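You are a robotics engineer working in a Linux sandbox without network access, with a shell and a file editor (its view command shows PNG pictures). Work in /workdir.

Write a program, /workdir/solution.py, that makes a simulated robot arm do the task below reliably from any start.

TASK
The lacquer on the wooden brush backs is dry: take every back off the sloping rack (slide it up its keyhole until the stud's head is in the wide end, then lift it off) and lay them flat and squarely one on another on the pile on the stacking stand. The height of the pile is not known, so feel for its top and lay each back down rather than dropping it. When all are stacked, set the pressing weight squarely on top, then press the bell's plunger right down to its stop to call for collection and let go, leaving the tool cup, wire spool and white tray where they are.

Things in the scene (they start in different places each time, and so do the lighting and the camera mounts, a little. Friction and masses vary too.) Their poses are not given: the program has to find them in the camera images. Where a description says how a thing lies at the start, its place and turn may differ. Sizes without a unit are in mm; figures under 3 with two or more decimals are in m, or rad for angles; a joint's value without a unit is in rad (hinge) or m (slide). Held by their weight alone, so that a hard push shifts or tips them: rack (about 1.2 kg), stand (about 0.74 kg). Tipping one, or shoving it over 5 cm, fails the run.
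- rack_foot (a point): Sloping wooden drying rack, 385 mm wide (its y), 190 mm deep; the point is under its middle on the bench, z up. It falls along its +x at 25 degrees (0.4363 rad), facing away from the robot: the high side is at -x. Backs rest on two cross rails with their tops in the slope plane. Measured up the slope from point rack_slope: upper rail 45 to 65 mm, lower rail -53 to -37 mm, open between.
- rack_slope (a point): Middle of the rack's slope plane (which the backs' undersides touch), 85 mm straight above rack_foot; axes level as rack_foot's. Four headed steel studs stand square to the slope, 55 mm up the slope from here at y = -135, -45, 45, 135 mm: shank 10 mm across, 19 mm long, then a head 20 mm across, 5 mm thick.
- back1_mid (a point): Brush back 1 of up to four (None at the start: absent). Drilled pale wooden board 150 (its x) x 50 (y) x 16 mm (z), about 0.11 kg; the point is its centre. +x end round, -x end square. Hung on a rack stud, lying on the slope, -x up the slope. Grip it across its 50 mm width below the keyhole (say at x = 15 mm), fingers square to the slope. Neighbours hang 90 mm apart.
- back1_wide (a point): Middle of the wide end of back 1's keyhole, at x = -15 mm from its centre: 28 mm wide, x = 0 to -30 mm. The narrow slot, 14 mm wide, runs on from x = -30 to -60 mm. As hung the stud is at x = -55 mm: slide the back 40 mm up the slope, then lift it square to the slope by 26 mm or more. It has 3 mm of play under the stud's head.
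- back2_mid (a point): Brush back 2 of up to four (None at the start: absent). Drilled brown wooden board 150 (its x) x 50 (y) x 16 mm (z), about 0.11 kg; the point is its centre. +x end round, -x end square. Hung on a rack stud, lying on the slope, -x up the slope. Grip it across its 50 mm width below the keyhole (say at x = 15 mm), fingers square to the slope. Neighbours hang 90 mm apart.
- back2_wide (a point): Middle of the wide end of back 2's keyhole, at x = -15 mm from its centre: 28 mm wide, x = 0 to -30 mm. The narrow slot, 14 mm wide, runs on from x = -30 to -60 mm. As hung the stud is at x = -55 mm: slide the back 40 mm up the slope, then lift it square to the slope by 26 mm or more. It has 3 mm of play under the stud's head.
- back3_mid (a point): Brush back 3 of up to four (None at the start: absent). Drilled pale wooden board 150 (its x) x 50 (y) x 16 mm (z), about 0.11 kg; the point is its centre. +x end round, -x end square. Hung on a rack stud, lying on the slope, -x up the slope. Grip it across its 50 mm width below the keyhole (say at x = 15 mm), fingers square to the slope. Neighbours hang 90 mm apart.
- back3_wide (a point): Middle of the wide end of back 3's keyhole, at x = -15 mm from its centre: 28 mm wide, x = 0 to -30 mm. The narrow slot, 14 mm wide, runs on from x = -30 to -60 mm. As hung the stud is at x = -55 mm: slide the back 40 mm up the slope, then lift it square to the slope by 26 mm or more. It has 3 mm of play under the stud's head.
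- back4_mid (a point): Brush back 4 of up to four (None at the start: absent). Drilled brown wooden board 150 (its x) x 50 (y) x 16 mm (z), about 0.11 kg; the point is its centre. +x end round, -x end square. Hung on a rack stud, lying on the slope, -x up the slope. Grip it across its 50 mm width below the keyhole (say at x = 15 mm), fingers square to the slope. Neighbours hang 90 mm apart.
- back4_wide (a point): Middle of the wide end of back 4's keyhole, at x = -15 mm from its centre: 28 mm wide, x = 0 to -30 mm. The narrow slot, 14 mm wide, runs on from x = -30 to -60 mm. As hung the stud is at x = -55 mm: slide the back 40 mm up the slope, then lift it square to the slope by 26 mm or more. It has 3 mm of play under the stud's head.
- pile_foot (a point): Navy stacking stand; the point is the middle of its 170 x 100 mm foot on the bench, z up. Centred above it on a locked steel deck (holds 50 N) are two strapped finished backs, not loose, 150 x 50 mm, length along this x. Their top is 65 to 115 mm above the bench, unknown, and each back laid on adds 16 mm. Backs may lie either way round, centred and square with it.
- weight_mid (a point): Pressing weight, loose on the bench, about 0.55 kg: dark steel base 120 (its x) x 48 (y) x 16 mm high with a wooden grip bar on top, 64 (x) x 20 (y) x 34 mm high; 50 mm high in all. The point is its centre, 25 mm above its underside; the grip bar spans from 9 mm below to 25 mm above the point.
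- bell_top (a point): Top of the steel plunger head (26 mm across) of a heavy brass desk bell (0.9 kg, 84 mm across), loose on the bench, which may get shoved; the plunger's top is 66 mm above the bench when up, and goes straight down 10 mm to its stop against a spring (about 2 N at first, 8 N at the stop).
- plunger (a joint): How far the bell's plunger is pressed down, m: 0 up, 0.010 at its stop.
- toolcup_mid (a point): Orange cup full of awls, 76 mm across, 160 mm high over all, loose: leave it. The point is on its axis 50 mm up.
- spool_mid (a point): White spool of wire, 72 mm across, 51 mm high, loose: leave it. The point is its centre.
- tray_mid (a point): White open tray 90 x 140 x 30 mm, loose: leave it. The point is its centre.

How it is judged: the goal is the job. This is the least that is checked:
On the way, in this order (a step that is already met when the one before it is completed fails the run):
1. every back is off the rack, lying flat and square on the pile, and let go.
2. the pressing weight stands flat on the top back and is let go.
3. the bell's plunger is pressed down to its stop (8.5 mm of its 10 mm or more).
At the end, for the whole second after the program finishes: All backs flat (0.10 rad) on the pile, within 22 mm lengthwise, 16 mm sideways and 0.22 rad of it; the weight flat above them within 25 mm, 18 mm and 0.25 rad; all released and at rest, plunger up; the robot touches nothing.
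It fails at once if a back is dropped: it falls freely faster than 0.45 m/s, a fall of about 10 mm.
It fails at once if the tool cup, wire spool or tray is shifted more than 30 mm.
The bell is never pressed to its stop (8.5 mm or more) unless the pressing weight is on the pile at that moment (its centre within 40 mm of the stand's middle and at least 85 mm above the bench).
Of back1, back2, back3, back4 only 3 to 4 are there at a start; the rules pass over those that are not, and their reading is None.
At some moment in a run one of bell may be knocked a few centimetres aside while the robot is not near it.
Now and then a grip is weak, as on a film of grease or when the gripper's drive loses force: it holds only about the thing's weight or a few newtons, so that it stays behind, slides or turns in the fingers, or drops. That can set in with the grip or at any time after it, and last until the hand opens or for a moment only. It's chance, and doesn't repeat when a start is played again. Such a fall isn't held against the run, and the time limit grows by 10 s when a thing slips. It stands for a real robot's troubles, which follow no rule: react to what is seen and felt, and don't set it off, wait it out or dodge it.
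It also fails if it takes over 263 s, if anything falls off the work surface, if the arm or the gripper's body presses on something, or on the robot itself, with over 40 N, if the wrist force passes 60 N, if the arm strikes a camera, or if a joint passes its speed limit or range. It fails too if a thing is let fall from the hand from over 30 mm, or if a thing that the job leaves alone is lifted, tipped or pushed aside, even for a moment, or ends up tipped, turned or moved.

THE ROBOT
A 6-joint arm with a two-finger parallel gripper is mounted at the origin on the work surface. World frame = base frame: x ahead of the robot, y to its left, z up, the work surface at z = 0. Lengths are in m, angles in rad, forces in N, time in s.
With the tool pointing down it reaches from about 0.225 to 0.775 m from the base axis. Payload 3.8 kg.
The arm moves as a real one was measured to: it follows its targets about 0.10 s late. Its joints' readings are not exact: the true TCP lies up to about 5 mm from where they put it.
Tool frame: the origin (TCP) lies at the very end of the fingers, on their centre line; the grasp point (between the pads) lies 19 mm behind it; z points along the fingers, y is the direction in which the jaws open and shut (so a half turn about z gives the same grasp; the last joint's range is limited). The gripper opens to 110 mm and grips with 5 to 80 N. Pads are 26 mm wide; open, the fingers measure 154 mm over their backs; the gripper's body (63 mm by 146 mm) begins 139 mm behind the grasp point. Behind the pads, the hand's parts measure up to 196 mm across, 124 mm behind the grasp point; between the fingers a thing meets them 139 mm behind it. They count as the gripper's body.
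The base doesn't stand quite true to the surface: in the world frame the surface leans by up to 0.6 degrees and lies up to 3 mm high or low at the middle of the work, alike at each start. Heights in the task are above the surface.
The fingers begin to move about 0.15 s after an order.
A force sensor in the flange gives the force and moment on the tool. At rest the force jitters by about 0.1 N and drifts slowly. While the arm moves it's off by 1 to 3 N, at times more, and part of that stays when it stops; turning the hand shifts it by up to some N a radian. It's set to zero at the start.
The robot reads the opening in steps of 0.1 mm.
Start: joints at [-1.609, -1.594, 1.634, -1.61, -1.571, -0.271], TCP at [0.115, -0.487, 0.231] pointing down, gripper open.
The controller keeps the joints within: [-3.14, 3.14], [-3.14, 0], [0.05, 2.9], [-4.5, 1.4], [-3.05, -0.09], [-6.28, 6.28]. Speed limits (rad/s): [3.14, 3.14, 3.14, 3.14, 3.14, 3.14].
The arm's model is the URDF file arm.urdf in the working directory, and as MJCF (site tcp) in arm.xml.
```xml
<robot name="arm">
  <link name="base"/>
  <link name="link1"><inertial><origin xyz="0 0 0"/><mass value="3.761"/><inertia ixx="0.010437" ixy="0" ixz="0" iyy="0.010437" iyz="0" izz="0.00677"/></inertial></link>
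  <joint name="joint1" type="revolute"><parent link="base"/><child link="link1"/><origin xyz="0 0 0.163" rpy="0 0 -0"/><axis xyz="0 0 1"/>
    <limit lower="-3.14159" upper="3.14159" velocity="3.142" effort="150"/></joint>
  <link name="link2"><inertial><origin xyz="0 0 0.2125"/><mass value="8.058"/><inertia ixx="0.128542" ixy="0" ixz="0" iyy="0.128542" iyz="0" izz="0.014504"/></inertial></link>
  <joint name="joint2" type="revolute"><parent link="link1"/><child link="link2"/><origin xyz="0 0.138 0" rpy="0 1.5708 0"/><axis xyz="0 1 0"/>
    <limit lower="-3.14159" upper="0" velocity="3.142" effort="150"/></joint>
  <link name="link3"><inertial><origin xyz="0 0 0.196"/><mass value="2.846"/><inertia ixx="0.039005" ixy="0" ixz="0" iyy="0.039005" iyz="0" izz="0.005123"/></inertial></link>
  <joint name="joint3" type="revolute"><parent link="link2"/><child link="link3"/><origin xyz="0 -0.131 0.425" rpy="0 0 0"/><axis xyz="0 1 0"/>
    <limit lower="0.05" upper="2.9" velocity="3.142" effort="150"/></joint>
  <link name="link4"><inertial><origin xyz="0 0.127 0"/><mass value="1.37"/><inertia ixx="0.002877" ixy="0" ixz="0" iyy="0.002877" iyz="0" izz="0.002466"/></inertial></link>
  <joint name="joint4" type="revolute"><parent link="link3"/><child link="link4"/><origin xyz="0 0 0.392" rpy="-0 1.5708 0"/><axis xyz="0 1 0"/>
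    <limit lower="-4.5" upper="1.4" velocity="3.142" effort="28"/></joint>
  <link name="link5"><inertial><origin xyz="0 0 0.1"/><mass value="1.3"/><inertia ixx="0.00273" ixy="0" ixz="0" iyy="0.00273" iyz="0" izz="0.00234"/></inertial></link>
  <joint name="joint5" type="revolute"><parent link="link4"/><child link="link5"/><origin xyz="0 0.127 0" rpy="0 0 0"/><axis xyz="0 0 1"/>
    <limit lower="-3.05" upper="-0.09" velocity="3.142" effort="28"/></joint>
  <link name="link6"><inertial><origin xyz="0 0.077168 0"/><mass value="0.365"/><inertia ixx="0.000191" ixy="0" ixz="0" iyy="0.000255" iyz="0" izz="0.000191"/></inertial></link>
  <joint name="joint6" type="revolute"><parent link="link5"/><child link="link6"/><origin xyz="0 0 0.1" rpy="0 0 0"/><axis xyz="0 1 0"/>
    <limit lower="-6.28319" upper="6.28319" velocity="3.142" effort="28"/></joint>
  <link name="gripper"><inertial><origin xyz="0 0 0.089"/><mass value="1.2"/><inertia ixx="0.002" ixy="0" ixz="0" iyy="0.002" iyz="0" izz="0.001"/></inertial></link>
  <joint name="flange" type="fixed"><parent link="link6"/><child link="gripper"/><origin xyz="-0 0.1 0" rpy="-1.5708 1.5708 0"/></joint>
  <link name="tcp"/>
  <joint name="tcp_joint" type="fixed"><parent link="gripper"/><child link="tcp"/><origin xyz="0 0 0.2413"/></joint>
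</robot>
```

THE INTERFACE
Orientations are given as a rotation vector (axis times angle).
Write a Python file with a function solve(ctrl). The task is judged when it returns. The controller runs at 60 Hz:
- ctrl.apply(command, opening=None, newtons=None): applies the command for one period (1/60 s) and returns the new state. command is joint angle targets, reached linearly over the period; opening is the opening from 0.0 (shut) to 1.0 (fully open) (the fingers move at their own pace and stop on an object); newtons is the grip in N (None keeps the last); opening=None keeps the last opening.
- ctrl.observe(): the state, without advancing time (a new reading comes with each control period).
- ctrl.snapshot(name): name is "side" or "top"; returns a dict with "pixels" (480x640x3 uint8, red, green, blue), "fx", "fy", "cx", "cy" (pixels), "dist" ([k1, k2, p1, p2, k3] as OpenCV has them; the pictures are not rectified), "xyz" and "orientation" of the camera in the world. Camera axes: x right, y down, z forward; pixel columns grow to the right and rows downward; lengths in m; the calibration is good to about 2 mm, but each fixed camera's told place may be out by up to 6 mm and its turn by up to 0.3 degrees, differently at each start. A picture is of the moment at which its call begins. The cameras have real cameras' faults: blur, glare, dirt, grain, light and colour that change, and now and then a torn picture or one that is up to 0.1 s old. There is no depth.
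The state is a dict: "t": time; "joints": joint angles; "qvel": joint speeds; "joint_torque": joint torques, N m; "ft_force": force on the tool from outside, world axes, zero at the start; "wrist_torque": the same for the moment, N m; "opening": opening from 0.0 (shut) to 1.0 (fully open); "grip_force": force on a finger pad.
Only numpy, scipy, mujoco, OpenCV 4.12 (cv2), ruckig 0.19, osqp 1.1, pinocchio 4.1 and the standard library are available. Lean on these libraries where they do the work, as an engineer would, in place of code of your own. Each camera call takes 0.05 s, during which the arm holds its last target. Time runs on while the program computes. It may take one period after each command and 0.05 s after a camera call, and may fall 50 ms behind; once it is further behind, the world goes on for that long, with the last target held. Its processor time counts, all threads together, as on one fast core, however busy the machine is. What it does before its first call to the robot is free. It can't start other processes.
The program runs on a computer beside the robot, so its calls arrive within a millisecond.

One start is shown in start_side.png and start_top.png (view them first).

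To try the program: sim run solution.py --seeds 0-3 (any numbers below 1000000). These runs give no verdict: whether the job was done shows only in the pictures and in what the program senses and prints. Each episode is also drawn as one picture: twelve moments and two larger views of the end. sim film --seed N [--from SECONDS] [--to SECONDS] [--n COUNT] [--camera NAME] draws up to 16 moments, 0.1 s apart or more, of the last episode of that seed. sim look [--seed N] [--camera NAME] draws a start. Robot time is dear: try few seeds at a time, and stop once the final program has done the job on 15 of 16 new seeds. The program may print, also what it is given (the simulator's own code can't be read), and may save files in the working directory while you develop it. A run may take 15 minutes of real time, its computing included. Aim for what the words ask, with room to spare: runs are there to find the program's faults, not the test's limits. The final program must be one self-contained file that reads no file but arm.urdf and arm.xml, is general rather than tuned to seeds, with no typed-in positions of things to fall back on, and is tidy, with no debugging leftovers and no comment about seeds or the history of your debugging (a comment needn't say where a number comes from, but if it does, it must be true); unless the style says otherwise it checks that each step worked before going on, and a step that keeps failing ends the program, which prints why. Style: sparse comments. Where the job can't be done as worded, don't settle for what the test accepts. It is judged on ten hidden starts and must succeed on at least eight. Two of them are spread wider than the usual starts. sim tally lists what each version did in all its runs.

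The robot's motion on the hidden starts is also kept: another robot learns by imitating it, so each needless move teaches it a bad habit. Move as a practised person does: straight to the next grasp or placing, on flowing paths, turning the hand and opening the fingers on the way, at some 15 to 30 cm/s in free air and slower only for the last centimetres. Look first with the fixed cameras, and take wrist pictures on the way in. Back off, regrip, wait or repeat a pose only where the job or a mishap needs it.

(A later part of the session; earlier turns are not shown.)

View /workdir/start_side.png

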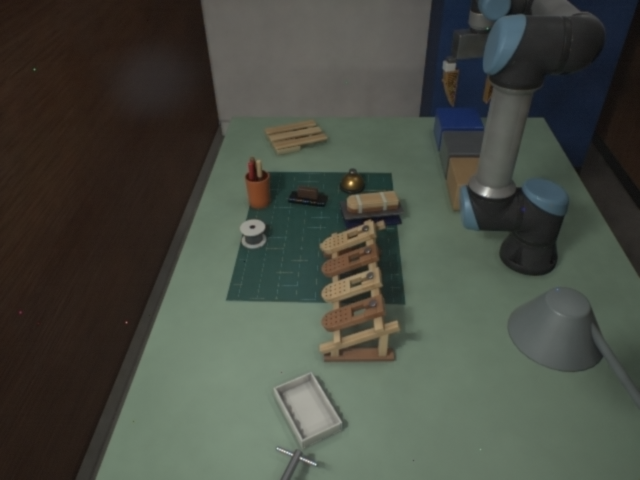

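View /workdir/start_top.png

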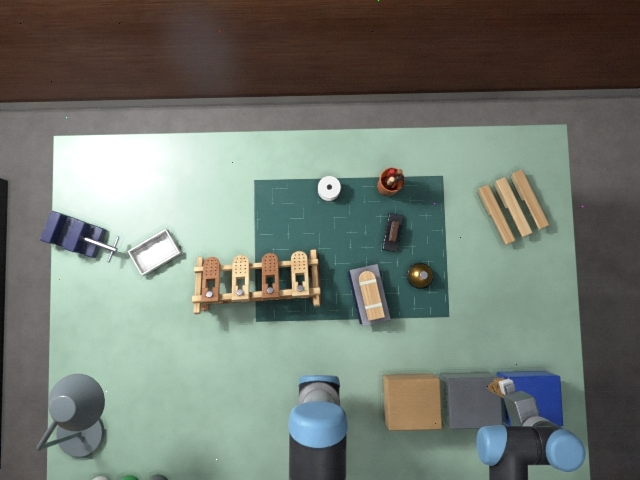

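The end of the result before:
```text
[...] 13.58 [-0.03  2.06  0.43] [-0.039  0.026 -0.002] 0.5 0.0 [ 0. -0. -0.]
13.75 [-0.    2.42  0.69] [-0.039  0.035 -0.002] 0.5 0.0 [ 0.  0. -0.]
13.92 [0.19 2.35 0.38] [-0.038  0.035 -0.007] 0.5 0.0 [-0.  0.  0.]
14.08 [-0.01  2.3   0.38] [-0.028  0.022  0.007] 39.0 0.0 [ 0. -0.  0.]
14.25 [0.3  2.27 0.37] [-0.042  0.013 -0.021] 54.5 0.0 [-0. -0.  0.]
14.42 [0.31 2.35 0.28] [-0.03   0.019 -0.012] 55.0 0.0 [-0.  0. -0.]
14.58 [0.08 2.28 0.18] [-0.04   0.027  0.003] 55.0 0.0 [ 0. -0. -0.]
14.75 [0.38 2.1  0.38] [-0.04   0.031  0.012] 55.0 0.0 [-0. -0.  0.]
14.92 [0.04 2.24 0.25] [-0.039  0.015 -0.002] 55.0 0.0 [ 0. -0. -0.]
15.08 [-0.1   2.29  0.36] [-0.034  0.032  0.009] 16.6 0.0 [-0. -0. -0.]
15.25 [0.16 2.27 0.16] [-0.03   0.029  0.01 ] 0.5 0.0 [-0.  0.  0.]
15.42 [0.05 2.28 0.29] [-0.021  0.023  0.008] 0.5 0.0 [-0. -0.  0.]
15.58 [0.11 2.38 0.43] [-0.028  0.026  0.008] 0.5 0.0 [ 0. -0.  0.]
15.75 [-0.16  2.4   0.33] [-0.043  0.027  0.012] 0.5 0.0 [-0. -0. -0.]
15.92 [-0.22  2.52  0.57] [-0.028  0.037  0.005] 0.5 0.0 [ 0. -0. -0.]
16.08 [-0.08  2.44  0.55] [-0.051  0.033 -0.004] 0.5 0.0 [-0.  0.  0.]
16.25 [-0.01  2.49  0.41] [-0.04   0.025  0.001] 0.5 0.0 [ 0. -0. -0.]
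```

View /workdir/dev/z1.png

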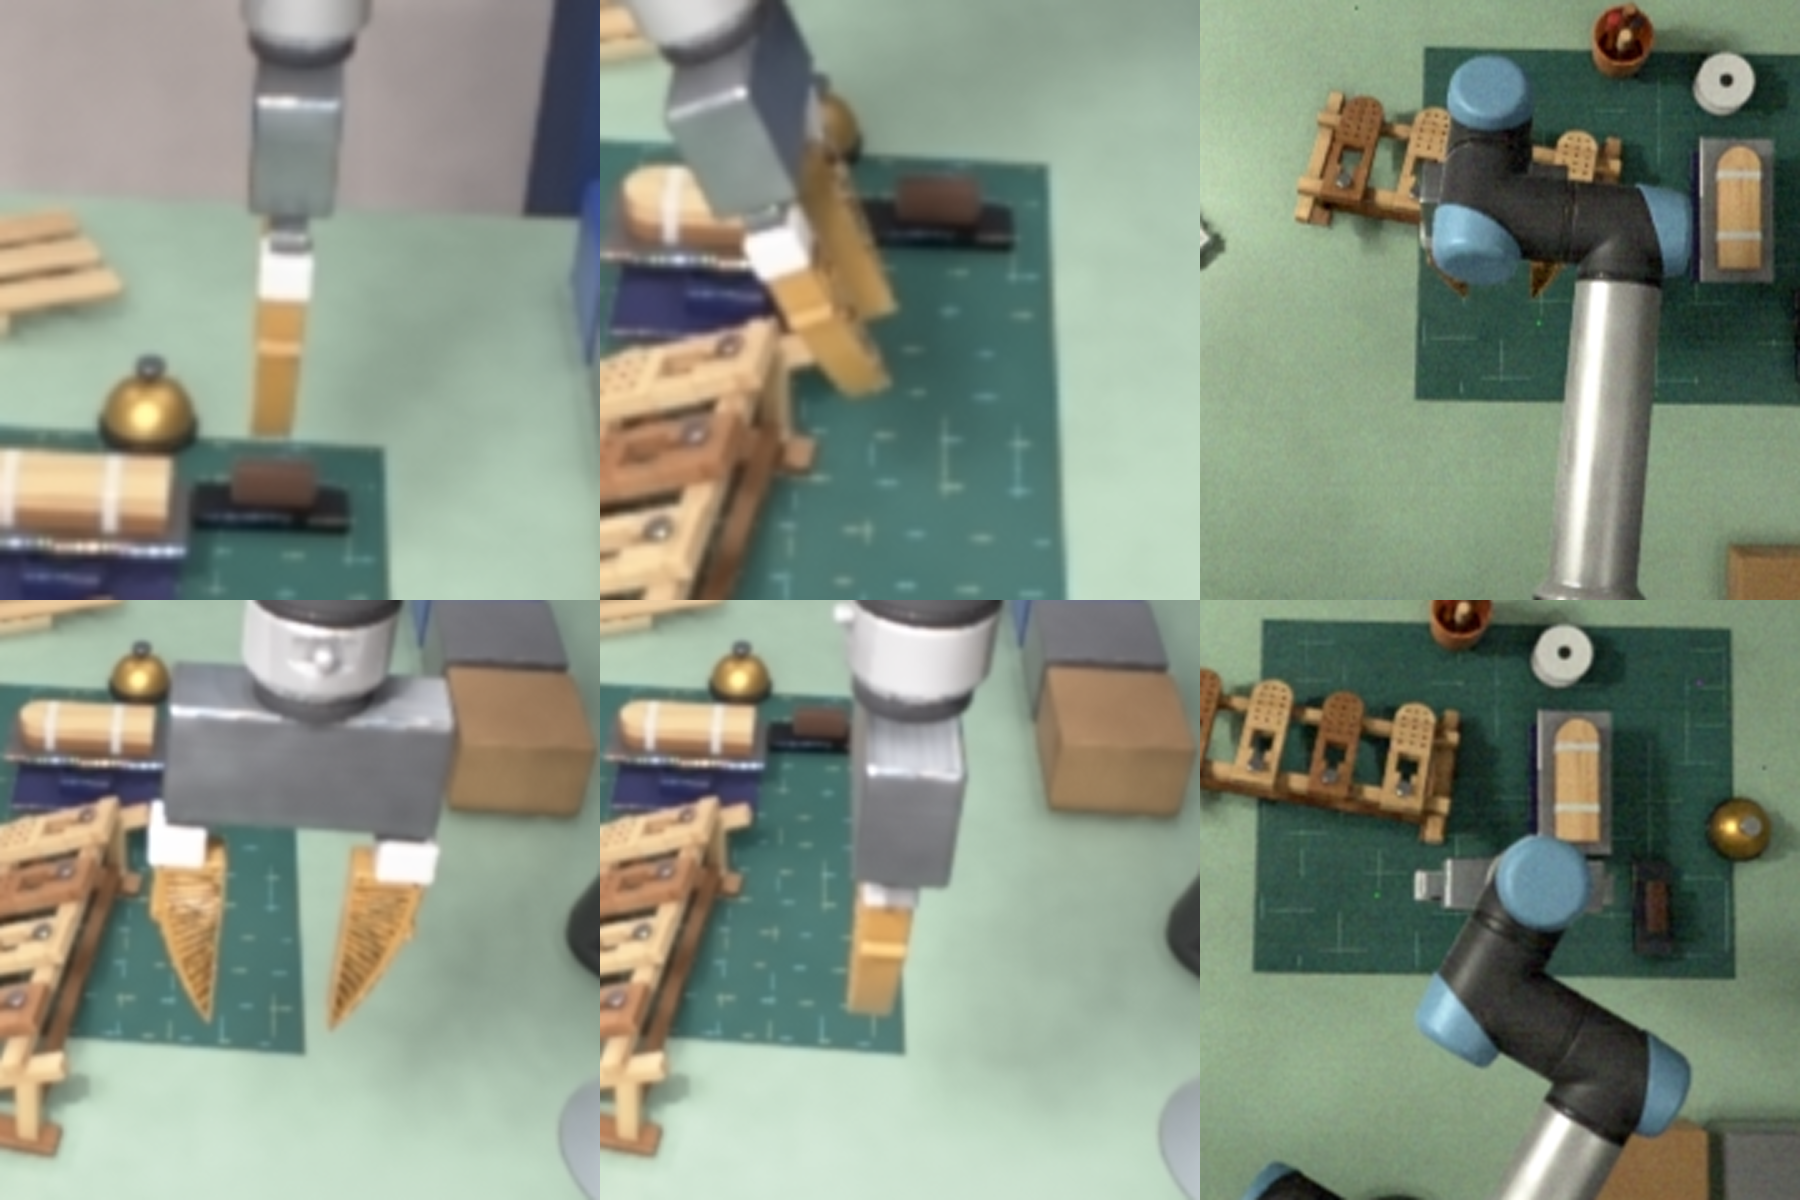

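```bash
cd /workdir; cat > dev/vision.py <<'E'
"""Stack the brush backs from the keyhole rack, set the weight on them and ring the bell.

Things are found by fitting edge models to both fixed cameras. What error is left is
taken up by touch. Poses are 4x4 matrices; units are m, rad, N and s.
"""
import cv2
import mujoco
import numpy as np
from scipy.ndimage import gaussian_filter1d
from scipy.spatial.transform import Rotation

cv2.setNumThreads(1)

SLOPE = 0.4363
STUD_Y = (-0.135, -0.045, 0.045, 0.135)
STUD_X = -0.055
WIDE_X = -0.015
LOWER_RAIL_X = 0.045
BACK_WIDTH, BACK_THICK = 0.050, 0.016
BAR_WIDTH, WEIGHT_HEIGHT = 0.020, 0.050
BELL_HEIGHT, BELL_TRAVEL = 0.066, 0.010
STROKE = 0.110
DT = 1 / 60
UP = np.array([0.0, 0.0, 1.0])


class Failure(Exception):
    """A step cannot be done."""


# ---------------------------------------------------------------- geometry

def pose(x=0.0, y=0.0, z=0.0, yaw=0.0, pitch=0.0, roll=0.0):
    T = np.eye(4)
    T[:3, :3] = Rotation.from_euler("ZYX", [yaw, pitch, roll]).as_matrix()
    T[:3, 3] = x, y, z
    return T


def moved(T, shift, turn=None):
    """T shifted, and turned about its own origin, in world axes."""
    T = T.copy()
    T[:3, 3] += shift
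    if turn is not None:
        T[:3, :3] = Rotation.from_rotvec(turn).as_matrix() @ T[:3, :3]
    return T


def transform(T, points):
    return np.asarray(points) @ T[:3, :3].T + T[:3, 3]


def relative(frame, T):
    return np.linalg.solve(frame, T)


def turn_between(A, B):
    return Rotation.from_matrix(B[:3, :3] @ A[:3, :3].T).as_rotvec()


def heading(T):
    return np.arctan2(T[1, 0], T[0, 0])


def unit(v):
    return v / (np.linalg.norm(v, axis=-1, keepdims=True) + 1e-12)


# ---------------------------------------------------------------- models of the things

def rectangle(x0, x1, y0, y1):
    return np.array([[x0, y0], [x1, y0], [x1, y1], [x0, y1]])


def arc(x, y, radius, start=0.0, stop=2 * np.pi, count=12, ends=False):
    a = np.linspace(start, stop, count, endpoint=ends)
    return np.c_[x + radius * np.cos(a), y + radius * np.sin(a)]


class Shape:
    """Edge samples, spots that are wood or brass coloured, and boxes that hide either."""

    def __init__(self):
        self.points = np.zeros((0, 3))
        self.axes = np.zeros((0, 3, 3))  # tangent and the normals of the two faces
        self.spots = np.zeros((0, 3))
        self.boxes = []

    def rim(self, outline, z, face=1.0):
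        for a, b in zip(outline, np.roll(outline, -1, 0)):
            count = max(1, round(np.linalg.norm(b - a) / 0.007))
            xy = a + (np.arange(count)[:, None] + 0.5) / count * (b - a)
            tx, ty = unit(b - a)
            axes = [[tx, ty, 0], [0, 0, face], [ty, -tx, 0]]
            self.points = np.r_[self.points, np.c_[xy, np.full(count, z)]]
            self.axes = np.r_[self.axes, np.tile(axes, (count, 1, 1))]
        return self

    def block(self, outline, z0, z1):
        low, high = np.r_[outline.min(0), z0], np.r_[outline.max(0), z1]
        self.boxes.append((pose(*(low + high) / 2), (high - low) / 2))
        return self

    def prism(self, outline, z0, z1, core=None):
        self.rim(outline, z1).rim(outline, z0, -1.0)
        return self.block(outline if core is None else core, z0, z1)

    def paint(self, xs, ys, z):
        self.spots = np.r_[self.spots, [[x, y, z] for x in xs for y in ys]]
        return self

    def add(self, part, T):
        self.points = np.r_[self.points, transform(T, part.points)]
        self.axes = np.r_[self.axes, part.axes @ T[:3, :3].T]
        self.spots = np.r_[self.spots, transform(T, part.spots)]
        self.boxes += part.boxes_at(T)
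        return self

    def boxes_at(self, T):
        return [(T @ B, half) for B, half in self.boxes]


SLOPE_FRAME = pose(z=0.085, pitch=SLOPE)
BACK_OUTLINE = np.r_[[[-0.075, 0.025], [-0.075, -0.025]],
                     arc(0.05, 0, 0.025, -np.pi / 2, np.pi / 2, 12, ends=True)]
BACK_CORE = rectangle(-0.075, 0.058, -0.025, 0.025)


def back_shape():
    """Origin in the middle of the underside, as for the weight and the bell."""
    side = np.array([[0, 0.014], [-0.03, 0.014], [-0.03, 0.007], [-0.06, 0.007]])
    shape = Shape().prism(BACK_OUTLINE, 0, BACK_THICK, BACK_CORE)
    shape.rim(np.r_[side, side[::-1] * [1, -1]], BACK_THICK)
    shape.paint(np.linspace(0.008, 0.064, 8), (-0.012, 0, 0.012), BACK_THICK)
    return shape.paint(np.linspace(-0.068, 0.0, 8), (-0.019, 0.019), BACK_THICK)


BACK = back_shape()


def rack_shape(slots):
    frame = Shape()
    for x0, x1 in ((-0.065, -0.045), (0.037, 0.053)):
        frame.prism(rectangle(x0, x1, -0.1925, 0.1925), -0.012, 0)
        frame.paint([(x0 + x1) / 2], np.linspace(-0.18, 0.18, 25), 0)
    for y in (-0.18, 0.18):
        frame.prism(rectangle(-0.095, 0.085, y - 0.008, y + 0.008), -0.028, -0.012)
        frame.paint(np.linspace(-0.03, 0.025, 6), [y], -0.012)
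    for slot, y in enumerate(STUD_Y):
        frame.rim(arc(STUD_X, y, 0.01, count=9), 0.024).block(arc(STUD_X, y, 0.009), 0.019, 0.024)
        if slot in slots:
            frame.add(BACK, pose(y=y))
    return Shape().add(frame, SLOPE_FRAME)


def pile_shape():
    """Origin in the middle of the strapped backs' top."""
    shape = Shape().prism(BACK_OUTLINE, -2 * BACK_THICK, 0, BACK_CORE)
    deck = rectangle(-0.09, 0.09, -0.045, 0.045)
    shape.rim(deck, -2 * BACK_THICK).block(deck, -0.038, -2 * BACK_THICK)
    for x in (-0.035, 0.04):
        shape.rim(rectangle(x - 0.005, x + 0.005, -0.025, 0.025), 0)
    return shape.paint((-0.065, -0.052, -0.018, -0.005, 0.008, 0.021, 0.06), (-0.013, 0, 0.013), 0)


def weight_shape():
    shape = Shape().prism(rectangle(-0.06, 0.06, -0.024, 0.024), 0, 0.016)
    shape.prism(rectangle(-0.032, 0.032, -0.01, 0.01), 0.016, WEIGHT_HEIGHT)
    return shape.paint(np.linspace(-0.025, 0.025, 7), (-0.004, 0.004), WEIGHT_HEIGHT)


def bell_shape():
    shape = Shape().rim(arc(0, 0, 0.042, count=32), 0.006)
    shape.rim(arc(0, 0, 0.013, count=16), BELL_HEIGHT).block(arc(0, 0, 0.026), 0, 0.034)
    shape.spots = np.c_[arc(0, 0, 0.028, count=16), np.full(16, 0.036)]
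    return shape


PILE, WEIGHT, BELL = pile_shape(), weight_shape(), bell_shape()


# ---------------------------------------------------------------- vision

def hidden(points, eye, boxes):
    if not boxes:
        return np.zeros(len(points), bool)
    frames = np.array([B for B, _ in boxes])
    half = np.array([h for _, h in boxes])[:, None] - 0.001
    start = (points - frames[:, None, :3, 3]) @ frames[:, :3, :3]
    ray = (eye - points) @ frames[:, :3, :3] + 1e-12
    a, b = (-half - start) / ray, (half - start) / ray
    return (np.maximum(a, b).min(2) > np.maximum(np.minimum(a, b).max(2), 0)).any(0)


def sample(image, uv):
    return cv2.remap(image, uv.astype(np.float32), None, cv2.INTER_LINEAR,
                     borderMode=cv2.BORDER_REPLICATE)


class View:
    """Pictures from one camera, merged, as contrasts that hardly depend on the light."""

    def __init__(self, shots, shift=(0.0, 0.0)):
        shot = shots[0]
        self.eye = np.asarray(shot["xyz"])
        self.axes = Rotation.from_rotvec(shot["orientation"]).as_matrix()
        self.focal = np.array([shot["fx"], shot["fy"]])
        self.centre = np.array([shot["cx"], shot["cy"]]) + shift
        image = sum(s["pixels"].astype(np.float32) for s in shots) / len(shots)
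        if np.abs(shot["dist"]).max() > 1e-3:
            K = np.array([[shot["fx"], 0, shot["cx"]], [0, shot["fy"], shot["cy"]], [0, 0, 1]])
            image = cv2.undistort(image, K, np.asarray(shot["dist"]))
        logs = cv2.log(cv2.GaussianBlur(image, (0, 0), 0.6) + 0.25 * float(image.mean()) + 2)
        # Channels: brightness, red against green, green against blue.
        self.image = cv2.transform(logs, np.array([[1 / 3] * 3, [2, -2, 0], [0, 1, -1]]))

    def project(self, points):
        local = (points - self.eye) @ self.axes
        return local[..., :2] / local[..., 2:] * self.focal + self.centre

    def warmth(self, points):
        """Near 1 on wood or brass, near -1 on the green bench and mat."""
        return np.tanh(sample(self.image, self.project(points)[None])[0, :, 1] / 0.12)

    def visible(self, shape, T, screens):
        points, axes = transform(T, shape.points), shape.axes @ T[:3, :3].T
        facing = np.einsum("nij,nj->ni", axes[:, 1:], unit(self.eye - points)).max(1) > 0.35
        facing[facing] = ~hidden(points[facing], self.eye, shape.boxes_at(T) + list(screens))
        return facing

    def edges(self, points, tangents, reach):
        """For each sample: its image normal, the offset to the likeliest edge, and its clarity."""
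        uv = self.project(points)
        along = unit(self.project(points + 0.001 * tangents) - uv)
        normal = along[:, ::-1] * [1, -1]
        count = int(4 * reach) + 3
        steps = 0.5 * np.arange(-count, count + 1)
        line = uv[:, None] + steps[:, None] * normal[:, None]
        left, right = (sample(self.image, line + s * along[:, None]) for s in (-0.5, 0.5))
        profile = (left + right) / 2
        across = np.linalg.norm(profile[:, 2:] - profile[:, :-2], axis=2)
        lengthwise = np.linalg.norm(left - right, axis=2)[:, 2:-2]
        before, here, after = across[:, :-2], across[:, 1:-1], across[:, 2:]
        clarity = np.maximum(here - lengthwise, 0) / (here + 0.08) * ((here >= before) & (here > after))
        best = np.arange(len(uv)), np.argmax(clarity * np.exp(-0.5 * (steps[2:-2] / reach) ** 2), 1)
        fraction = (after - before)[best] / (2 * np.abs(2 * here - before - after)[best] + 1e-9)
        return normal, steps[2:-2][best[1]] + 0.5 * np.clip(fraction, -0.5, 0.5), clarity[best]


# Rows are the motions a fit may use: shift and turn in the thing's own axes.
SLIDING, PLANAR, LEVEL, FREE = (np.eye(6)[list(rows)] for rows in
                                ((0, 1), (0, 1, 5), (0, 1, 2, 5), range(6)))


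def fit(shape, T, views, motions, screens=(), reaches=(3, 2, 1.5, 1, 1)):
    """Pull the shape's edges on to those in the views."""
    seen = [(view, view.visible(shape, T, screens)) for view in views]
    stiffness = motions @ np.diag([1e4] * 3 + [30] * 3) @ motions.T
    for reach in reaches:
        H, g = stiffness.copy(), np.zeros(len(motions))
        shifts, turns = motions[:, :3] @ T[:3, :3].T, motions[:, 3:] @ T[:3, :3].T
        for view, mask in seen:
            if not mask.any():
                continue
            points = transform(T, shape.points[mask])
            normal, offset, clarity = view.edges(points, shape.axes[mask, 0] @ T[:3, :3].T, reach)
            flow = shifts[:, None] + np.cross(turns[:, None], points - T[:3, 3])
            J = ((view.project(points + 1e-4 * flow) - view.project(points)) * normal).sum(2) / 1e-4
            trust = clarity / (1 + (offset / reach) ** 2)
            H += J * trust @ J.T
            g += J * trust @ offset
        step = np.linalg.solve(H, g)
        T = moved(T, step @ shifts, step @ turns)
    return T


def likeness(shape, T, views, screens=()):
    """How well edges and colours bear the pose out, up to 1."""
    edges, colours = [np.zeros(10)], [np.zeros(2)]
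    for view in views:
        mask = view.visible(shape, T, screens)
        if mask.any():
            _, offset, clarity = view.edges(transform(T, shape.points[mask]),
                                            shape.axes[mask, 0] @ T[:3, :3].T, 1)
            edges.append(clarity * np.exp(-0.5 * offset ** 2))
        spots = transform(T, shape.spots)
        spots = spots[~hidden(spots, view.eye, shape.boxes_at(T) + list(screens))]
        if len(spots):
            colours.append(view.warmth(spots))
    return 0.8 * np.concatenate(edges).mean() + 0.2 * np.concatenate(colours).mean()


def candidates(shape, view, height, level, yaws, count, allowed=None):
    """Best matches over the arm's reach for the shape's plan at `level`, lying at `height`."""
    cell = 0.004
    x, y = np.meshgrid(np.arange(-0.08, 1.0, cell), np.arange(-0.7, 0.76, cell), indexing="ij")
    grid = np.stack([x, y, np.full_like(x, height + level)], -1)
    plan = sample(view.image, view.project(grid))
    gx, gy = (cv2.Sobel(plan, -1, *order, scale=1 / 8) for order in ((0, 1), (1, 0)))
    xx, yy, xy = (np.einsum("ijk,ijk->ij", a, b) for a, b in ((gx, gx), (gy, gy), (gx, gy)))
    power = xx + yy + 0.06 ** 2
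    features = [cv2.GaussianBlur(f, (0, 0), 0.7) for f in
                ((xx - yy) / power, 2 * xy / power, np.tanh(plan[..., 1] / 0.12))]
    tops = (shape.axes[:, 1, 2] > 0) & (np.abs(shape.points[:, 2] - level) < 0.045)
    tops &= ~hidden(shape.points, 10 * UP, shape.boxes)
    radius = int(np.linalg.norm(shape.points[:, :2], axis=1).max() / cell) + 2
    best, best_yaw = np.full(x.shape, -1, np.float32), np.zeros(x.shape)
    for yaw in yaws:
        rims, spots = (tuple(np.rint(transform(pose(yaw=yaw), p)[:, :2] / cell).astype(int).T + radius)
                       for p in (shape.points[tops], shape.spots))
        angle = 2 * (np.arctan2(shape.axes[tops, 2, 1], shape.axes[tops, 2, 0]) + yaw)
        kernels = np.zeros((3, 2 * radius + 1, 2 * radius + 1), np.float32)
        np.add.at(kernels[0], rims, np.cos(angle) / len(angle))
        np.add.at(kernels[1], rims, np.sin(angle) / len(angle))
        np.add.at(kernels[2], spots, 0.2 / len(shape.spots))
        score = sum(cv2.filter2D(f, -1, k) for f, k in zip(features, kernels))
        best_yaw[score > best] = yaw
        best = np.maximum(best, score)
    peaks = (best == cv2.dilate(best, np.ones((7, 7)))) & (x > 0.15) & (np.hypot(x, y) < 0.82)
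    if allowed:
        peaks[peaks] = allowed(grid[peaks])
    order = np.argsort(-best[peaks])[:count]
    return [pose(px, py, height, yaw) for px, py, yaw in np.c_[x[peaks], y[peaks], best_yaw[peaks]][order]]


def outside(*areas):
    """A test for points clear of the given (pose, half length, half width) areas."""
    def test(points):
        return np.all([(np.abs(transform(np.linalg.inv(T), points)[:, :2]) > half).any(1)
                       for T, *half in areas], 0)
    return test


def best_fit(shape, guesses, views, motions, screens=()):
    fits = [fit(shape, T, views, motions, screens) for T in guesses]
    return max(((likeness(shape, T, views, screens), T) for T in fits), key=lambda pair: pair[0])


def along_ray(T, view, height):
    """T brought to another height without moving in the view."""
    ray = T[:3, 3] - view.eye
    return moved(T, ray * (height - T[2, 3]) / ray[2])
E
cat > dev/tv.py <<'E'
import sys,time
from common import load
from vision import *
def draw(im,view,items,crop,k=3):
    im=np.clip(im*235/np.percentile(im,98),0,255).astype(np.uint8)[:,:,::-1]
    im=cv2.resize(im,None,fx=k,fy=k,interpolation=cv2.INTER_CUBIC)
    for sh,T in items:
        m=view.visible(sh,T,[])
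        for u,v in (view.project(transform(T,sh.points[m]))+.5)*k-.5: cv2.circle(im,(round(u),round(v)),1,(255,0,255),-1)
    return im[crop[0]*k:crop[1]*k,crop[2]*k:crop[3]*k]
if __name__=='__main__':
  import pickle
  res={}
  for s in range(24):
    d=load(s);t0=time.process_time()
    top,side=views=[View(d['top']),View(d['side'])]
    full=rack_shape(range(4))
    g=candidates(full,top,0,.095,np.arange(-.7,.71,.05),3)
    sc,rack=best_fit(full,g,[top],PLANAR)
    pres=[np.mean([v.warmth(transform(rack@SLOPE_FRAME,[[x,y+dy,.016] for x in (.008,.016,.024) for dy in (-.012,0,.012)])).mean() for v in [top]]) for y in STUD_Y]
    sh=rack_shape([i for i in range(4) if pres[i]>0])
    a=fit(sh,rack,[top],PLANAR)
    sb,b=best_fit(sh,[moved(a,[dx,dy,0]) for dx in (-.006,.006) for dy in (-.009,.009)],[side],PLANAR); b=fit(sh,b,[side],PLANAR)
    rack=moved(a,(b-a)[:3,3]*[.5,.3,0],turn_between(a,b)*.4)
    for v,T in zip(views,(a,b)): v.centre=v.centre+v.project(T[:3,3]+.09*UP)-v.project(rack[:3,3]+.09*UP)
    out='%2d rack %.2f %.2f d=%s %.3f pres %s'%(s,likeness(sh,rack,[top]),sb,((b-a)[:2,3]*1000).round(1),heading(b)-heading(a),np.round(pres,1))
    scr=sh.boxes_at(rack); areas=[(rack,.11,.21)]
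    items=[(sh,rack)]
    for name,shape,h,l,yaws,mo in (('pile',PILE,.09,-.012,np.arange(0,6.28,.1),LEVEL),('bell',BELL,0,.012,[0],SLIDING),('wt',WEIGHT,0,.02,np.arange(0,3.14,.13),PLANAR)):
        g=candidates(shape,top,h,l,yaws,4,outside(*areas))
        r=[best_fit(shape,[along_ray(T,top,z) for z in ((.07,.085,.1,.112) if h else [0])],views,mo,scr) for T in g]
        i=int(np.argmax([x[0] for x in r]));T=r[i][1]
        out+=' %s %s'%(name,np.round([x[0] for x in r],2))
        if h: out+=' z=%.3f'%T[2,3]; areas.append((T,.1,.06))
        scr=scr+shape.boxes_at(T);items.append((shape,T))
    print(out,'%.1fs'%(time.process_time()-t0))
    res[s]=([T for _,T in items],[v.centre for v in views],pres)
    cv2.imwrite(f'dev/o{s}.png',np.hstack([draw(np.mean([x['pixels'] for x in d[c]],0),v,items,cr) for c,v,cr in (('top',top,(150,390,160,480)),('side',side,(150,390,230,430)))]))
  pickle.dump(res,open('dev/res.pkl','wb'))
E
OMP_NUM_THREADS=1 python3 dev/tv.py
```

```text
 0 rack 0.47 0.42 d=[-5.9  4.2] 0.013 pres [1.  1.  0.9 1. ] pile [0.55 0.31 0.32 0.1 ] z=0.094 bell [0.53 0.23 0.05 0.08] wt [0.4  0.23 0.31 0.22] 2.2s
 1 rack 0.46 0.34 d=[ 2.9 -9.7] 0.014 pres [1.  1.  1.  0.2] pile [0.57 0.34 0.34 0.07] z=0.087 bell [ 0.52 -0.01 -0.02  0.05] wt [0.37 0.19 0.07 0.08] 2.4s
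 2 rack 0.55 0.45 d=[1.3 8.1] 0.008 pres [1. 1. 1. 1.] pile [0.55 0.32 0.09 0.09] z=0.111 bell [0.52 0.25 0.11 0.1 ] wt [0.47 0.25 0.3  0.3 ] 2.2s
 3 rack 0.59 0.48 d=[-0.5  3.7] 0.007 pres [0.9 1.  0.8 1. ] pile [0.55 0.33 0.24 0.27] z=0.085 bell [0.47 0.38 0.26 0.1 ] wt [0.44 0.18 0.28 0.28] 2.1s
 4 rack 0.52 0.48 d=[4.8 6.9] 0.007 pres [1. 1. 1. 1.] pile [0.57 0.36 0.35 0.17] z=0.096 bell [0.55 0.33 0.34 0.15] wt [0.48 0.31 0.28 0.27] 2.1s
 5 rack 0.47 0.34 d=[2.6 2.3] 0.014 pres [ 0.8  1.  -0.6  1. ] pile [0.42 0.23 0.16 0.24] z=0.066 bell [0.32 0.47 0.24 0.04] wt [0.4  0.26 0.33 0.3 ] 2.1s
 6 rack 0.52 0.46 d=[3.3 8.1] 0.003 pres [-0.3  1.   1.   1. ] pile [0.54 0.33 0.23 0.24] z=0.081 bell [0.44 0.27 0.19 0.18] wt [0.43 0.3  0.28 0.27] 2.1s
 7 rack 0.59 0.38 d=[3.2 4.6] 0.005 pres [1.  1.  0.9 1. ] pile [0.49 0.3  0.28 0.15] z=0.096 bell [0.33 0.45 0.08 0.08] wt [0.47 0.2  0.3  0.26] 2.1s
 8 rack 0.54 0.42 d=[-5.1 -7.1] 0.019 pres [1. 1. 1. 1.] pile [0.54 0.32 0.3  0.09] z=0.085 bell [0.54 0.25 0.09 0.14] wt [0.44 0.29 0.27 0.28] 2.2s
 9 rack 0.44 0.41 d=[-6.2 14.2] 0.008 pres [0.2 1.  0.2 1. ] pile [0.45 0.15 0.29 0.2 ] z=0.105 bell [ 0.46 -0.01 -0.04 -0.02] wt [0.39 0.27 0.15 0.29] 2.2s
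10 rack 0.50 0.43 d=[-0.9 10.7] 0.008 pres [1. 1. 1. 1.] pile [0.56 0.35 0.31 0.24] z=0.083 bell [0.52 0.33 0.34 0.1 ] wt [0.32 0.26 0.3  0.24] 2.2s
11 rack 0.29 0.38 d=[ 7.5 -5.6] 0.044 pres [0.  0.9 0.1 1. ] pile [0.32 0.15 0.16 0.22] z=0.087 bell [ 0.29  0.25  0.34 -0.04] wt [0.35 0.23 0.23 0.26] 2.2s
12 rack 0.52 0.45 d=[ 1.3 -0.7] 0.014 pres [1. 1. 1. 1.] pile [0.57 0.34 0.31 0.19] z=0.111 bell [ 0.48  0.16 -0.02  0.04] wt [0.32 0.24 0.32 0.31] 2.1s
13 rack 0.50 0.44 d=[-8.2 -2.3] 0.012 pres [1. 1. 1. 1.] pile [0.56 0.35 0.32 0.08] z=0.091 bell [0.33 0.48 0.24 0.11] wt [0.48 0.23 0.33 0.24] 2.2s
14 rack 0.60 0.42 d=[ 6.7 -4.9] 0.006 pres [1. 1. 1. 1.] pile [0.55 0.34 0.3  0.09] z=0.091 bell [0.46 0.18 0.07 0.07] wt [0.51 0.25 0.3  0.28] 2.4s
15 rack 0.48 0.41 d=[-2.5  2.9] 0.003 pres [1.  1.  1.  0.2] pile [0.54 0.32 0.27 0.15] z=0.111 bell [0.54 0.17 0.16 0.15] wt [0.47 0.18 0.21 0.16] 2.4s
16 rack 0.52 0.43 d=[ 9.6 -0.8] 0.011 pres [1. 1. 1. 1.] pile [0.57 0.34 0.31 0.21] z=0.090 bell [0.35 0.56 0.15 0.16] wt [0.48 0.32 0.33 0.21] 2.3s
17 rack 0.49 0.39 d=[ 10.6 -11. ] 0.015 pres [1.  1.  0.9 1. ] pile [0.52 0.32 0.35 0.23] z=0.099 bell [0.32 0.49 0.27 0.08] wt [0.43 0.24 0.25 0.17] 2.2s
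18 rack 0.46 0.40 d=[-0.6  8.5] 0.005 pres [0.9 1.  0.8 1. ] pile [0.51 0.33 0.29 0.1 ] z=0.101 bell [ 0.48  0.19 -0.02  0.1 ] wt [0.44 0.28 0.27 0.21] 2.2s
19 rack 0.53 0.46 d=[ 4.5 -5.1] 0.001 pres [ 1.  -0.3  1.   1. ] pile [0.59 0.36 0.33 0.32] z=0.102 bell [0.58 0.28 0.13 0.13] wt [0.45 0.3  0.31 0.3 ] 2.2s
20 rack 0.51 0.45 d=[8.6 2.9] 0.009 pres [-0.6  1.   1.   1. ] pile [0.55 0.34 0.33 0.26] z=0.095 bell [0.33 0.47 0.22 0.03] wt [0.45 0.22 0.23 0.27] 2.3s
21 rack 0.59 0.47 d=[-11.4  -1.6] 0.002 pres [-0.4  1.   1.   1. ] pile [0.56 0.36 0.33 0.08] z=0.086 bell [0.34 0.47 0.31 0.1 ] wt [0.43 0.26 0.21 0.29] 2.4s
22 rack 0.49 0.38 d=[-2.4  3.8] 0.005 pres [0.9 1.  0.8 0.2] pile [0.55 0.29 0.13 0.1 ] z=0.075 bell [0.35 0.25 0.33 0.12] wt [0.49 0.27 0.23 0.2 ] 2.3s
23 rack 0.58 0.47 d=[-2.  5.] 0.014 pres [1. 1. 1. 1.] pile [0.57 0.38 0.34 0.24] z=0.093 bell [0.46 0.35 0.2  0.16] wt [0.43 0.23 0.27 0.26] 2.2s
```

```bash
cd /workdir; cat > dev/avg.py <<'E'
from common import load
from vision import *
import pickle
res=pickle.load(open('dev/res.pkl','rb'))
def avg(i,F,hx,hy,cam,r=.0005):
    acc=0
    X,Y=np.meshgrid(np.arange(hx,-hx,-r),np.arange(hy,-hy,-r),indexing='ij')
    for s in res:
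        if s in(11,22,12):continue
        d=load(s);v=View(d[cam]);v.centre=res[s][1][cam=='side']
        im=np.mean([x['pixels'] for x in d[cam]],0).astype(np.float32);im*=130/im.mean()
        acc=acc+sample(im,v.project(transform(res[s][0][i]@F,np.stack([X,Y,0*X],-1))))/21
    im=np.clip(acc,0,255).astype(np.uint8)[:,:,::-1].copy()
    im[::20,::20]=(255,0,255);im[1::20,::20]=(255,0,255); cv2.circle(im,(round(hy/r),round(hx/r)),3,(0,0,255))
    return im
a=avg(0,SLOPE_FRAME,.12,.22,'top');b=avg(0,pose(y=.185,z=.07,roll=np.pi/2)@pose(yaw=np.pi/2),.12,.13,'side')
c=[avg(1,pose(),.12,.07,'top'),avg(1,pose(z=-.032),.12,.07,'top'),avg(1,pose(z=-.032),.12,.07,'side'),avg(2,pose(z=.006),.12,.07,'top'),avg(3,pose(z=.016),.12,.07,'top')]
cv2.imwrite('dev/z1.png',np.vstack([np.hstack([a,b])[:,:1400],np.hstack(c)[:,:1400]]))
cv2.imwrite('dev/z2.png',np.vstack([cv2.imread(f'dev/o{s}.png') for s in (15,11)]))
E
python3 dev/avg.py
```

View /workdir/dev/z1.png

View /workdir/dev/z2.png

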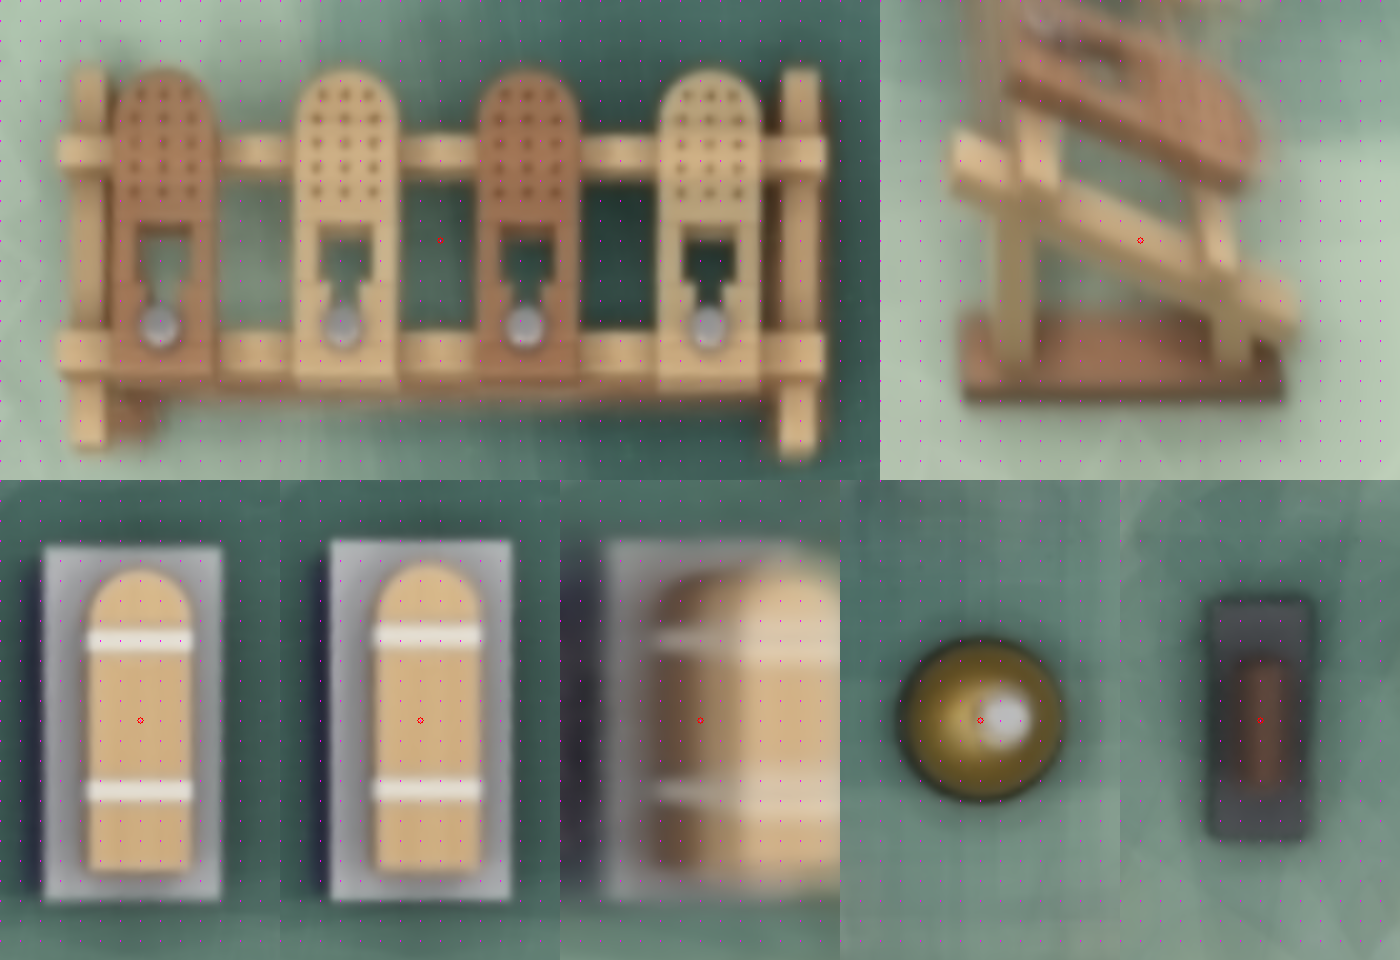

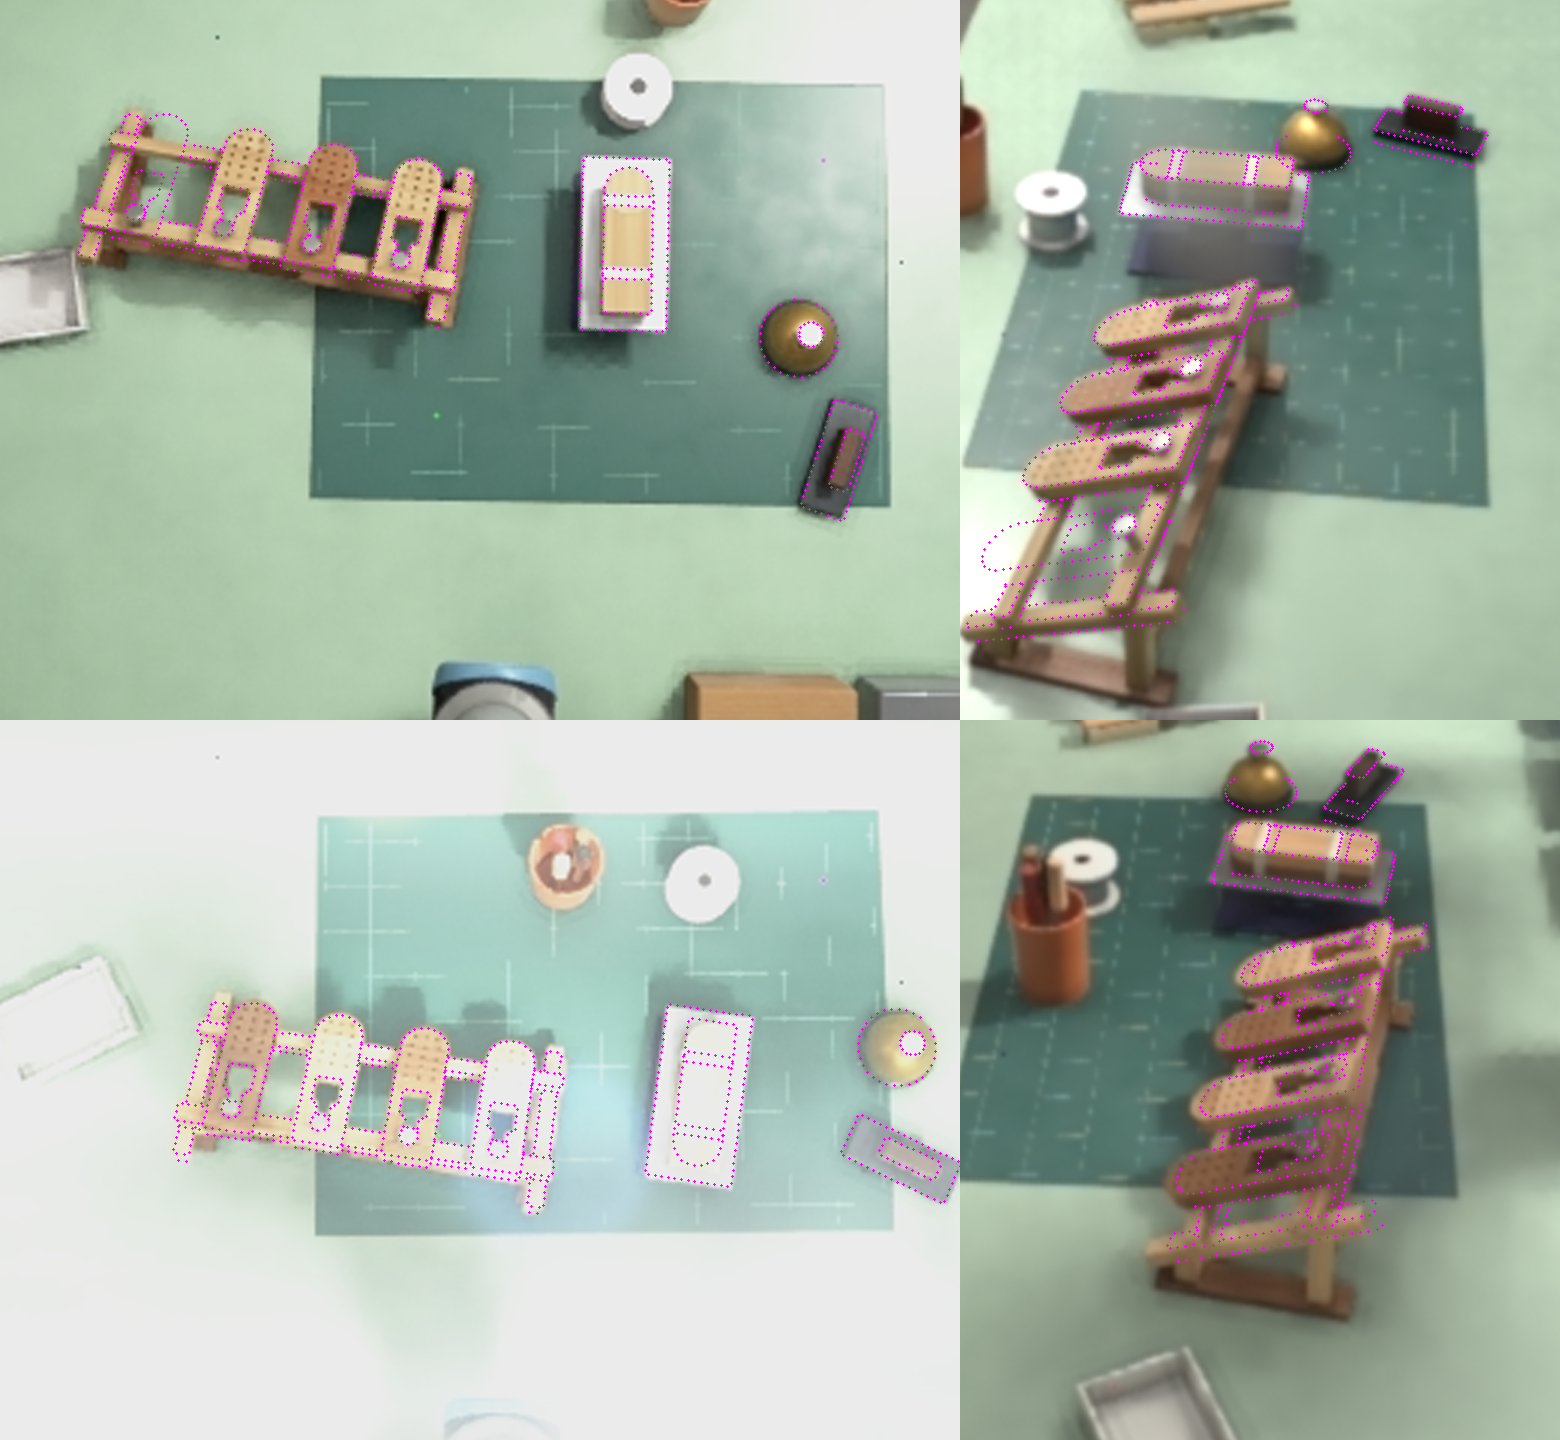

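```bash
cd /workdir; cat > dev/col.py <<'E'
from common import load
from vision import *
import pickle
np.set_printoptions(precision=2,suppress=True,linewidth=220)
res=pickle.load(open('dev/res.pkl','rb'))
base=np.array([[x,y,.016] for x in(-.052,-.045,.045,.052) for y in(-.014,0,.014)])
for s in res:
    d=load(s);o=[]
    for j,cam in enumerate(('top','side')):
        v=View(d[cam]);v.centre=res[s][1][j];m=[v.image[150:400,150:480,0].mean(),0,0]
        T=res[s][0]
        for P in (transform(T[1],PILE.spots),transform(T[2],BELL.spots),transform(T[3],base),transform(T[3],WEIGHT.spots)):
            o.append(np.median(sample(v.image,v.project(P)[None])[0],0)-m)
    print(s,*o)
E
python3 dev/col.py
```

```text
0 [0.22 0.29 0.2 ] [-0.55  0.22  0.45] [-0.38 -0.1  -0.04] [-0.57  0.39  0.12] [0.21 0.19 0.19] [-0.26  0.17  0.28] [-0.71 -0.09  0.02] [-0.42  0.16  0.1 ]
1 [0.18 0.24 0.23] [-0.73  0.21  0.37] [-0.6  -0.18 -0.06] [-0.63  0.19  0.05] [0.21 0.27 0.23] [-0.44  0.15  0.26] [-0.45  0.16  0.13] [-0.48  0.03  0.11]
2 [0.25 0.37 0.33] [-0.53  0.38  0.61] [-0.81 -0.07 -0.01] [-0.68  0.53  0.2 ] [0.18 0.21 0.2 ] [-0.22  0.2   0.26] [-0.88 -0.1  -0.02] [-0.44  0.14  0.07]
3 [0.21 0.26 0.24] [-0.69  0.26  0.48] [-0.71 -0.08 -0.04] [-0.48  0.42  0.12] [0.27 0.45 0.34] [-0.45  0.45  0.53] [-1.1  -0.08  0.12] [-0.52  0.55  0.24]
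4 [0.14 0.33 0.27] [-0.59  0.35  0.55] [-0.76 -0.09  0.04] [-0.63  0.38  0.14] [0.24 0.51 0.34] [-0.31  0.48  0.52] [-0.98  0.08  0.14] [-0.56  0.39  0.23]
5 [0.17 0.09 0.12] [-0.54  0.14  0.31] [-0.62 -0.15 -0.1 ] [-0.5   0.25  0.03] [-0.14  0.33  0.16] [-0.23  0.12  0.23] [-0.26  0.06  0.1 ] [-0.36  0.28  0.11]
6 [0.06 0.42 0.21] [-0.77  0.35  0.51] [-0.59  0.05 -0.07] [-0.57  0.41  0.09] [0.08 0.31 0.2 ] [-0.44  0.32  0.4 ] [-0.84 -0.1  -0.  ] [-0.48  0.17  0.11]
7 [0.19 0.26 0.27] [-0.59  0.24  0.5 ] [-0.62 -0.04 -0.01] [-0.54  0.53  0.18] [0.14 0.06 0.17] [-0.22  0.06  0.28] [-0.64 -0.13  0.03] [-0.42  0.23  0.13]
8 [0.42 0.47 0.28] [-0.81  0.37  0.79] [-0.63 -0.07 -0.03] [-0.6   0.83  0.24] [0.26 0.12 0.13] [-0.14  0.11  0.15] [-0.29 -0.07  0.  ] [-0.15  0.08  0.03]
9 [0.06 0.07 0.21] [-0.45  0.23  0.4 ] [-0.4  -0.   -0.02] [-0.45  0.43  0.1 ] [0.06 0.41 0.19] [-0.29  0.18  0.24] [-0.45  0.23  0.05] [-0.33  0.08  0.08]
10 [0.16 0.26 0.23] [-0.54  0.29  0.43] [-0.57 -0.04 -0.04] [-0.77  0.37  0.04] [0.16 0.39 0.26] [-0.39  0.22  0.29] [-0.79 -0.11  0.02] [-0.73  0.04  0.08]
11 [0.06 0.   0.01] [-0.17  0.07  0.18] [-0.16 -0.07 -0.01] [-0.14  0.07  0.03] [0.22 0.37 0.22] [-0.22  0.19  0.27] [-0.66  0.01  0.04] [-0.44  0.22  0.09]
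12 [0.14 0.32 0.23] [-0.39  0.33  0.46] [-0.22  0.01 -0.04] [-0.25  0.31  0.06] [0.17 0.17 0.17] [-0.28  0.21  0.35] [ 0.05 -0.06  0.02] [-0.22 -0.04  0.06]
13 [0.16 0.36 0.28] [-0.61  0.26  0.41] [-0.58 -0.03 -0.04] [-0.58  0.48  0.11] [0.24 0.31 0.27] [-0.42  0.24  0.4 ] [-0.92 -0.15 -0.  ] [-0.47  0.2   0.17]
14 [0.09 0.28 0.24] [-0.35  0.21  0.35] [-0.54 -0.11 -0.01] [-0.46  0.24  0.09] [0.07 0.2  0.21] [0.02 0.13 0.23] [-0.31  0.17  0.06] [-0.34  0.16  0.08]
15 [0.15 0.21 0.24] [-0.47  0.27  0.38] [-0.38 -0.07  0.  ] [-0.4   0.31  0.09] [0.1  0.15 0.13] [-0.28  0.27  0.32] [-0.68 -0.1   0.02] [-0.46  0.14  0.11]
16 [0.12 0.33 0.27] [-0.34  0.27  0.37] [-0.12  0.04 -0.01] [-0.3   0.43  0.11] [0.15 0.17 0.16] [-0.25  0.25  0.31] [-0.18  0.05  0.02] [-0.4   0.22  0.08]
17 [0.16 0.27 0.23] [-0.38  0.22  0.36] [-0.41 -0.14 -0.02] [-0.34  0.21  0.07] [0.14 0.3  0.22] [-0.21  0.25  0.31] [-0.7  -0.09 -0.01] [-0.34  0.23  0.12]
18 [-0.    0.2   0.22] [-0.33  0.26  0.42] [-0.39 -0.02 -0.05] [-0.29  0.38  0.08] [-0.    0.21  0.19] [-0.19  0.14  0.22] [-0.49 -0.03  0.  ] [-0.26  0.16  0.07]
19 [0.17 0.44 0.23] [-0.42  0.3   0.39] [ 0.15 -0.03 -0.01] [-0.05  0.2   0.06] [0.17 0.24 0.17] [-0.27  0.22  0.24] [-0.19 -0.06 -0.  ] [-0.2   0.09  0.05]
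20 [0.19 0.2  0.19] [-0.48  0.24  0.4 ] [-0.25 -0.16 -0.05] [-0.29  0.13  0.01] [0.18 0.29 0.23] [-0.23  0.31  0.36] [-0.62 -0.17  0.04] [-0.47  0.06  0.1 ]
21 [0.15 0.3  0.23] [-0.52  0.36  0.51] [-0.61  0.03 -0.03] [-0.53  0.51  0.14] [0.2  0.21 0.2 ] [-0.19  0.15  0.24] [-0.64 -0.05  0.04] [-0.4   0.12  0.1 ]
22 [0.25 0.19 0.2 ] [-0.66  0.99  0.31] [-0.61 -0.04 -0.04] [-0.48  0.42  0.11] [0.25 0.21 0.18] [-0.1   0.71  0.38] [-0.65 -0.03 -0.  ] [-0.4   0.27  0.09]
23 [0.12 0.36 0.34] [-0.8   0.32  0.58] [-0.31  0.02 -0.01] [-0.4   0.38  0.13] [0.14 0.2  0.21] [-0.41  0.21  0.25] [-0.65 -0.05 -0.04] [-0.44  0.2   0.06]
```

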